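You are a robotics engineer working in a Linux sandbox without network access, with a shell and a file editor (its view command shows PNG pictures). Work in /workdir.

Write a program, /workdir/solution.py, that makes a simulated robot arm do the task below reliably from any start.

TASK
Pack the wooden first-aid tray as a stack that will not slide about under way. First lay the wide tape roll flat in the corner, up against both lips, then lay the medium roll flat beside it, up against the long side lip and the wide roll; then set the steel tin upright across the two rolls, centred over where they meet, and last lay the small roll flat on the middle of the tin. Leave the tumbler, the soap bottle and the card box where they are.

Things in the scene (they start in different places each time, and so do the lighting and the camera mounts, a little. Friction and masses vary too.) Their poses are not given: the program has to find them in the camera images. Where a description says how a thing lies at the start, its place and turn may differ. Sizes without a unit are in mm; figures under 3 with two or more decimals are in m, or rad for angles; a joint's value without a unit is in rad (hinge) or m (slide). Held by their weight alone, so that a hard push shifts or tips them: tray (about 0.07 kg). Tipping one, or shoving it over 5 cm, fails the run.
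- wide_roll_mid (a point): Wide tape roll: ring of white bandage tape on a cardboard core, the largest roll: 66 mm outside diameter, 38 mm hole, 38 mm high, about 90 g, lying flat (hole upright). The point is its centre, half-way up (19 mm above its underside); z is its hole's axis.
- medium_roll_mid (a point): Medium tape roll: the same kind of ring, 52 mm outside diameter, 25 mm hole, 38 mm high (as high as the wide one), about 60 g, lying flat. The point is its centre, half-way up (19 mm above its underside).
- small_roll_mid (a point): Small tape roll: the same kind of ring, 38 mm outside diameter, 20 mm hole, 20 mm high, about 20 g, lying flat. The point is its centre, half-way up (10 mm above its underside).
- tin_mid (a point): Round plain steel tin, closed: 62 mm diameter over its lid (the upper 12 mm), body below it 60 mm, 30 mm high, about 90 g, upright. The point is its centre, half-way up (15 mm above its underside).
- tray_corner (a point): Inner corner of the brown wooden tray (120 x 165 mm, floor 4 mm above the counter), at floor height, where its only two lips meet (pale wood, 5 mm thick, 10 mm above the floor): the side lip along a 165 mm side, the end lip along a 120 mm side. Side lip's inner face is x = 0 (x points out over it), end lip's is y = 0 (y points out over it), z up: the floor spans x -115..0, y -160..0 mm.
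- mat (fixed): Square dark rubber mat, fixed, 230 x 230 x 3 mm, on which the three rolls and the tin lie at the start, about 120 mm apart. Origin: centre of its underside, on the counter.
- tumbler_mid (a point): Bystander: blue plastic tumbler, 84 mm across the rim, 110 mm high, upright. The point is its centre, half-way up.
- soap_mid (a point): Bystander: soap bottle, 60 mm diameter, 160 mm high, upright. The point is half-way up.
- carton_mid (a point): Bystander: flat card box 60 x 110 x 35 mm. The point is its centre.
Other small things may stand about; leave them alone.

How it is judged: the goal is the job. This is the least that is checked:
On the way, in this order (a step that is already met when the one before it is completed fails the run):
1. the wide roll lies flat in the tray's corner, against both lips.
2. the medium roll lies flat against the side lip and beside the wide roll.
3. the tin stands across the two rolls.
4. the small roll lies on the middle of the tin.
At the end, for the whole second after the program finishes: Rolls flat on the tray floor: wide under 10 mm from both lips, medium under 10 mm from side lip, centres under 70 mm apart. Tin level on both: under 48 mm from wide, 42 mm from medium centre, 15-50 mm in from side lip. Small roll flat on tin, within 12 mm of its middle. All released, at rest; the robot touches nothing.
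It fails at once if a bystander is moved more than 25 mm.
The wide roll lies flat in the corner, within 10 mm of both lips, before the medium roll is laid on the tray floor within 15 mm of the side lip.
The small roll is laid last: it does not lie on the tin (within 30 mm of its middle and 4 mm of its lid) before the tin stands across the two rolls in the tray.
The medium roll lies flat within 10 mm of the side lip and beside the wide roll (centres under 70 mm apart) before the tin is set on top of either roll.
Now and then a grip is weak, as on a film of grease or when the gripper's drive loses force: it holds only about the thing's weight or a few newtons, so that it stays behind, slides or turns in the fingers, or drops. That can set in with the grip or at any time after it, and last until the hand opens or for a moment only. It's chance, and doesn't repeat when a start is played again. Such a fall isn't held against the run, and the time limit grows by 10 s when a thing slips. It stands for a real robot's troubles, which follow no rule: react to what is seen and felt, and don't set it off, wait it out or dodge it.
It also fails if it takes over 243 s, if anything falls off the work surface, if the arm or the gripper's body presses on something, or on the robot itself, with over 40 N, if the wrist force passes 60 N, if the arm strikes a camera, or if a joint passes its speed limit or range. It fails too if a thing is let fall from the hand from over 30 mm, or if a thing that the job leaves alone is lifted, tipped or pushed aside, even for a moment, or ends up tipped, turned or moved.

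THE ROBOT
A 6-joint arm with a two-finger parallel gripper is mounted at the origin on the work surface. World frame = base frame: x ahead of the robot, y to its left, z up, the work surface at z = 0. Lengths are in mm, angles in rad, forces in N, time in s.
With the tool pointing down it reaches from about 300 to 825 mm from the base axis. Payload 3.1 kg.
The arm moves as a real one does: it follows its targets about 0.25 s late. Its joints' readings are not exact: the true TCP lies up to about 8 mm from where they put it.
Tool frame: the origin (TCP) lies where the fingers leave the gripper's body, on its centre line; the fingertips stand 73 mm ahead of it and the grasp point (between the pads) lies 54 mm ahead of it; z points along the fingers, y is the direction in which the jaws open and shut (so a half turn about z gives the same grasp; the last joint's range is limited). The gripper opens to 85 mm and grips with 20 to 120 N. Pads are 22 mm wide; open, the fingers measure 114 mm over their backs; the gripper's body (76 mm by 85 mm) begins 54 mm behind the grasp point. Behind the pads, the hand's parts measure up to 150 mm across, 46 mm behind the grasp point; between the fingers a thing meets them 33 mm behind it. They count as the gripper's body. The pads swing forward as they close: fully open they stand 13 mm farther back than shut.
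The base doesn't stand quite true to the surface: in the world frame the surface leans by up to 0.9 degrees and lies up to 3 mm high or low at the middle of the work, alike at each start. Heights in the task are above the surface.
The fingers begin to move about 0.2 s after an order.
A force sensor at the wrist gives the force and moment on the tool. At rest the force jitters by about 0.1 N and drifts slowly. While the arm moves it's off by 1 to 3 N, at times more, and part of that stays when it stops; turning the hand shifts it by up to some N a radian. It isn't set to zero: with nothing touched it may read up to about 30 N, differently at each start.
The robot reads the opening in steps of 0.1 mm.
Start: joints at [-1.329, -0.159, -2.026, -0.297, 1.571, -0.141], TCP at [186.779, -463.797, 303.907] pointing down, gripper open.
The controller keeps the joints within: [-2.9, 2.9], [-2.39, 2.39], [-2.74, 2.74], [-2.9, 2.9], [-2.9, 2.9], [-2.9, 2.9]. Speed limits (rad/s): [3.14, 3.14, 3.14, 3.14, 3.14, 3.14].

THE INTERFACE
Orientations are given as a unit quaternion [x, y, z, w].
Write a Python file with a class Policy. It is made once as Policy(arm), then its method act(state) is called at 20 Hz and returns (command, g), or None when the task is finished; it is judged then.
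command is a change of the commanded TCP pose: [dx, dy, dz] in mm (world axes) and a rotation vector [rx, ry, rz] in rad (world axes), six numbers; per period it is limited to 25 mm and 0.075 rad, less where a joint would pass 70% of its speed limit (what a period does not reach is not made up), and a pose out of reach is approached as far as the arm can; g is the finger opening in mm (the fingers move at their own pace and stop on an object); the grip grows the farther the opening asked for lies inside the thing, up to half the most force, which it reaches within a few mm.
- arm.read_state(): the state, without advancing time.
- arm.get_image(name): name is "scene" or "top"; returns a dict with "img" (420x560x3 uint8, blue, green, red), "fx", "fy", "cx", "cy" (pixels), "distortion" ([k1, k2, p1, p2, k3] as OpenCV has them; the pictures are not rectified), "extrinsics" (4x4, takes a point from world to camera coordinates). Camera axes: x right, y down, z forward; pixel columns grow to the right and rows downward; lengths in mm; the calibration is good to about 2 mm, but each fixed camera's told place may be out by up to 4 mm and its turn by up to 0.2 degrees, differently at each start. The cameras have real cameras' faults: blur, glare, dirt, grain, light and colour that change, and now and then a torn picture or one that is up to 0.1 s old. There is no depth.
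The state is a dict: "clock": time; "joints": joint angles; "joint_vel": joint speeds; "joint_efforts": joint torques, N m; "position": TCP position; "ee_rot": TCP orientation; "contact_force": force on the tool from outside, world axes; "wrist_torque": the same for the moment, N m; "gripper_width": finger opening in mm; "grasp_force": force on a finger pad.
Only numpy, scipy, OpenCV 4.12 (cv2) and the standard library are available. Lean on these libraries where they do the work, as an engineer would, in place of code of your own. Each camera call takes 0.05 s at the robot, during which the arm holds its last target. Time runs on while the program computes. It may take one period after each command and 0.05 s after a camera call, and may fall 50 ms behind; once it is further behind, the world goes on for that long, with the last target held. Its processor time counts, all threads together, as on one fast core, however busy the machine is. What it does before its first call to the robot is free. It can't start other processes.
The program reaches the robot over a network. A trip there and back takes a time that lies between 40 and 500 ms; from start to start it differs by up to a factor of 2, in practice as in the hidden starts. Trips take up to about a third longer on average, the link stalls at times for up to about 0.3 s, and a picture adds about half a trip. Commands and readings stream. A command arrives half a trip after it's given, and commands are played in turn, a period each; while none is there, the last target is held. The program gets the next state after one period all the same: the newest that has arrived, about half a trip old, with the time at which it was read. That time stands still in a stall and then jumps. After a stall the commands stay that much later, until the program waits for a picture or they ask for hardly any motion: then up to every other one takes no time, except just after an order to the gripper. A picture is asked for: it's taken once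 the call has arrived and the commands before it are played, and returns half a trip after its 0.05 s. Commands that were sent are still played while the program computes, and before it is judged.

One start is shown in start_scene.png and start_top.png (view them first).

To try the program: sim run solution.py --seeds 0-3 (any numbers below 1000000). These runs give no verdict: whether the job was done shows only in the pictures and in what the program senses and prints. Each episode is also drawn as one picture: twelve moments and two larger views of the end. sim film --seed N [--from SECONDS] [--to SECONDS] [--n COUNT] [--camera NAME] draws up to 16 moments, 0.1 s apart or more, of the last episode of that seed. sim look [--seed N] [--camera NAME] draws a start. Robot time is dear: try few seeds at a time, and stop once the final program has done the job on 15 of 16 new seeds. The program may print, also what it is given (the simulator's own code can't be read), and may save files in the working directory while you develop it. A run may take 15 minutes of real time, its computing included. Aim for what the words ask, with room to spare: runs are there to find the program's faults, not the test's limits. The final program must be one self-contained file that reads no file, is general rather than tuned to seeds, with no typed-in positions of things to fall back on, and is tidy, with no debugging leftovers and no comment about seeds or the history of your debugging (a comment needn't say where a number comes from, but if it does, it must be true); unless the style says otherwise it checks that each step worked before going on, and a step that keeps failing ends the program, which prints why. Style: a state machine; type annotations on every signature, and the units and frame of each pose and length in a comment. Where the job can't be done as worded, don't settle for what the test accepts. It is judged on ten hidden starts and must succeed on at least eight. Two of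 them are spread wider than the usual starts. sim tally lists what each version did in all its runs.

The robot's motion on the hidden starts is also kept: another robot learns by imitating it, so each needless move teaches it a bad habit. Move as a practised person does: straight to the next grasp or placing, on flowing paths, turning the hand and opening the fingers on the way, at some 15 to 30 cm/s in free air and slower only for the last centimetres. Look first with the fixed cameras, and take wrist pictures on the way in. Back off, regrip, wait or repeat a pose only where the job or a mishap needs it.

View /workdir/start_scene.png

View /workdir/start_top.png

```bash
cd /workdir; ls -la; sim --help; sim run --help; sim look --help; sim film --help; nproc; python3 -V
```

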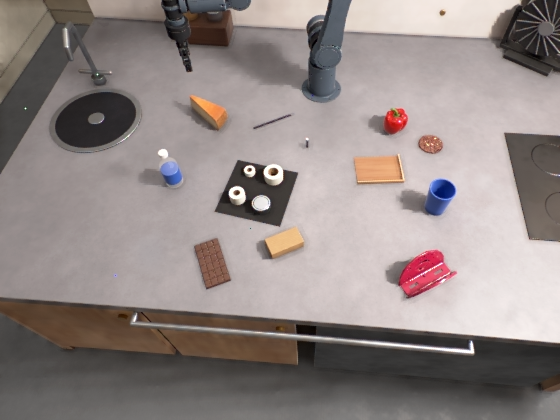

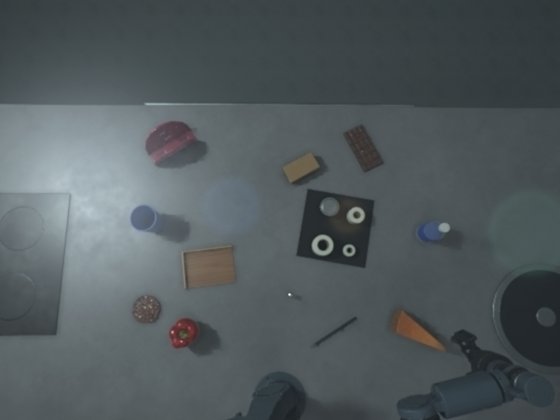

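```text
total 472
drwxr-xr-x  3 agent agent   4096 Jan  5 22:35 .
drwxr-xr-x 23 root  root    4096 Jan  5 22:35 ..
drwxr-xr-x  2 agent agent   4096 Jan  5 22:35 pics
-rw-r--r--  1 agent agent 261731 Jan  1  1970 start_scene.png
-rw-r--r--  1 agent agent 206217 Jan  1  1970 start_top.png
usage: sim [-h] {run,look,film,tally} ...

positional arguments:
  {run,look,film,tally}

options:
  -h, --help            show this help message and exit
usage: sim run [-h] [--seeds SEEDS] [--film] program

positional arguments:
  program

options:
  -h, --help     show this help message and exit
  --seeds SEEDS
  --film
usage: sim look [-h] [--seed SEED] [--camera CAMERA]

options:
  -h, --help       show this help message and exit
  --seed SEED
  --camera CAMERA
usage: sim film [-h] [--seed SEED] [--from START] [--to STOP] [--n N]
                [--camera CAMERA]

options:
  -h, --help       show this help message and exit
  --seed SEED
  --from START
  --to STOP
  --n N
  --camera CAMERA
4
Python 3.13.15
```

```bash
cd /workdir; mkdir -p data; cat > grab.py <<'E'
import numpy as np, pickle, time, os
class Policy:
    def __init__(s, arm):
        s.arm=arm
    def act(s, st):
        d={'state':st,'top':[],'scene':[]}
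        for i in range(3):
            for n in('top','scene'):
                d[n].append(s.arm.get_image(n)); print(s.arm.read_state()['clock'])
        k=len([f for f in os.listdir('data') if f.startswith('g')])
        pickle.dump(d,open(f'data/g{k}.pkl','wb'))
        print(st)
        for n in('top','scene'): print({k:v for k,v in d[n][0].items() if k!='img'})
        return None
E
time sim run grab.py --seeds 0-1; ls data pics; sim look --seed 2; sim tally
```

```text
seed 0: ran (6.29 s)
  peaks (forces smoothed over 0.04 s; joint_speed as a share of its limit): {'wrist_N': 0.04, 'joint_speed': 0.0}
  printed:
    0.55
    1.3917
    2.175
    3.0583
    3.8917
    4.6667
    {'clock': 0.0, 'joints': array([-1.33236337, -0.158493  , -2.03289635, -0.28927212,  1.57327848,
           -0.1410131 ]), 'joint_vel': array([ 1.59283448e-03, -1.13922953e-03, -7.51159646e-04, -4.42019376e-04,
            1.01398425e-06,  1.83258421e-04]), 'joint_efforts': array([ 1.61227261e-01, -2.37044520e+01,  1.82294748e+01, -4.43962215e+00,
            5.74869924e-03,  4.95110077e-03]), 'position': array([ 184.89583506, -461.41917144,  298.63745535]), 'ee_rot': array([ 0.827743  , -0.56106026, -0.00447509, -0.00573457]), 'contact_force': array([ 2.39837239,  4.61470085, -7.72994447]), 'wrist_torque': array([ 0.14842725, -0.0092336 ,  0.04158567]), 'grasp_force': 0.0, 'gripper_width': 85.36200000000001}
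    {'fx': 370.37, 'fy': 370.37, 'cx': 279.5, 'cy': 209.5, 'distortion': array([-0.05,  0.06,  0.  ,  0.  ,  0.  ]), 'extrinsics': array([[ 1.23195139e-02, -9.99910108e-01,  5.29195124e-03,
            -6.00863886e+00],
           [-9.83020831e-01, -1.30800856e-02, -1.83027203e-01,
             5.90961186e+02],
           [ 1.83079969e-01, -2.94729215e-03, -9.83093606e-01,
             1.11923833e+03],
           [ 0.00000000e+00,  0.00000000e+00,  0.00000000e+00,
             1.00000000e+00]])}
    {'fx': 428.05, 'fy': 428.05, 'cx': 306.8, 'cy': 195.23749999999998, 'distortion': array([0.0271, 0.    , 0.    , 0.    , 0.    ]), 'extrinsics': array([[-2.80636076e-02,  9.99605670e-01,  9.68924409e-04,
             1.75744695e+01],
           [ 8.18112446e-01,  2.35251849e-02, -5.74576881e-01,
            -4.38295818e+02],
           [-5.74373102e-01, -1.53320110e-02, -8.18450041e-01,
             1.81610978e+03],
           [ 0.00000000e+00,  0.00000000e+00,  0.00000000e+00,
             1.00000000e+00]])}
seed 1: ran (4.68 s)
  peaks (forces smoothed over 0.04 s; joint_speed as a share of its limit): {'wrist_N': 0.04, 'joint_speed': 0.0}
  printed:
    0.3833
    0.9917
    1.5583
    2.125
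    2.65
    3.1833
    {'clock': 0.0, 'joints': array([-1.33235713, -0.15848729, -2.03290505, -0.28927832,  1.57328024,
           -0.14099662]), 'joint_vel': array([ 0.00112951, -0.00081262, -0.00065234, -0.00019105,  0.0012903 ,
            0.00076787]), 'joint_efforts': array([ 1.63972386e-01, -2.37210518e+01,  1.82357401e+01, -4.43774221e+00,
            1.97372485e-02,  1.16759078e-02]), 'position': array([ 184.89875698, -461.41701641,  298.63117895]), 'ee_rot': array([ 0.82774009, -0.56106449, -0.0044776 , -0.00573792]), 'contact_force': array([ 0.68859479, -4.39574329, -1.99317397]), 'wrist_torque': array([0.01979208, 0.00560093, 0.00935098]), 'grasp_force': 0.0, 'gripper_width': 85.36200000000001}
    {'fx': 370.37, 'fy': 370.37, 'cx': 279.5, 'cy': 209.5, 'distortion': array([-0.05,  0.06,  0.  ,  0.  ,  0.  ]), 'extrinsics': array([[ 1.42513540e-02, -9.99362658e-01,  3.27288317e-02,
            -1.95399913e+01],
           [-9.81946758e-01, -2.01625555e-02, -1.88079864e-01,
             5.95640385e+02],
           [ 1.88619890e-01, -2.94575774e-02, -9.81608266e-01,
             1.09943719e+03],
           [ 0.00000000e+00,  0.00000000e+00,  0.00000000e+00,
             1.00000000e+00]])}
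    {'fx': 428.05, 'fy': 428.05, 'cx': 306.8, 'cy': 195.23749999999998, 'distortion': array([0.0271, 0.    , 0.    , 0.    , 0.    ]), 'extrinsics': array([[-3.44872201e-02,  9.99288551e-01, -1.52651335e-02,
             2.59307370e+01],
           [ 8.33705372e-01,  2.03428234e-02, -5.51834687e-01,
            -4.73337744e+02],
           [-5.51131549e-01, -3.17578681e-02, -8.33813800e-01,
             1.79626706e+03],
           [ 0.00000000e+00,  0.00000000e+00,  0.00000000e+00,
             1.00000000e+00]])}
2 run
data:
g0.pkl
g1.pkl

pics:
picture: /workdir/pics/look_1.png
version 1, grab.py: 2 runs, on seeds 0-1; peak wrist force 0 N, highest fall 0 mm, largest shift of a thing to be left alone 0 mm
The program as it stands hasn't run.

real	0m6.656s
user	0m0.018s
sys	0m0.007s
```

```bash
cd /workdir; for s in 3 4 5 6 7 8 9 10 11 12 13 14; do sim look --seed $s --camera top; done; python3 -c "
import cv2,glob
for f in sorted(glob.glob('pics/*')): print(f,cv2.imread(f).shape)"
```

View /workdir/pics/look_1.png

```text
picture: /workdir/pics/look_2.png
picture: /workdir/pics/look_3.png
picture: /workdir/pics/look_4.png
picture: /workdir/pics/look_5.png
picture: /workdir/pics/look_6.png
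picture: /workdir/pics/look_7.png
picture: /workdir/pics/look_8.png
picture: /workdir/pics/look_9.png
picture: /workdir/pics/look_10.png
picture: /workdir/pics/look_11.png
picture: /workdir/pics/look_12.png
picture: /workdir/pics/look_13.png
pics/look_1.png (420, 560, 3)
pics/look_10.png (420, 560, 3)
pics/look_11.png (420, 560, 3)
pics/look_12.png (420, 560, 3)
pics/look_13.png (420, 560, 3)
pics/look_2.png (420, 560, 3)
pics/look_3.png (420, 560, 3)
pics/look_4.png (420, 560, 3)
pics/look_5.png (420, 560, 3)
pics/look_6.png (420, 560, 3)
pics/look_7.png (420, 560, 3)
pics/look_8.png (420, 560, 3)
pics/look_9.png (420, 560, 3)
```

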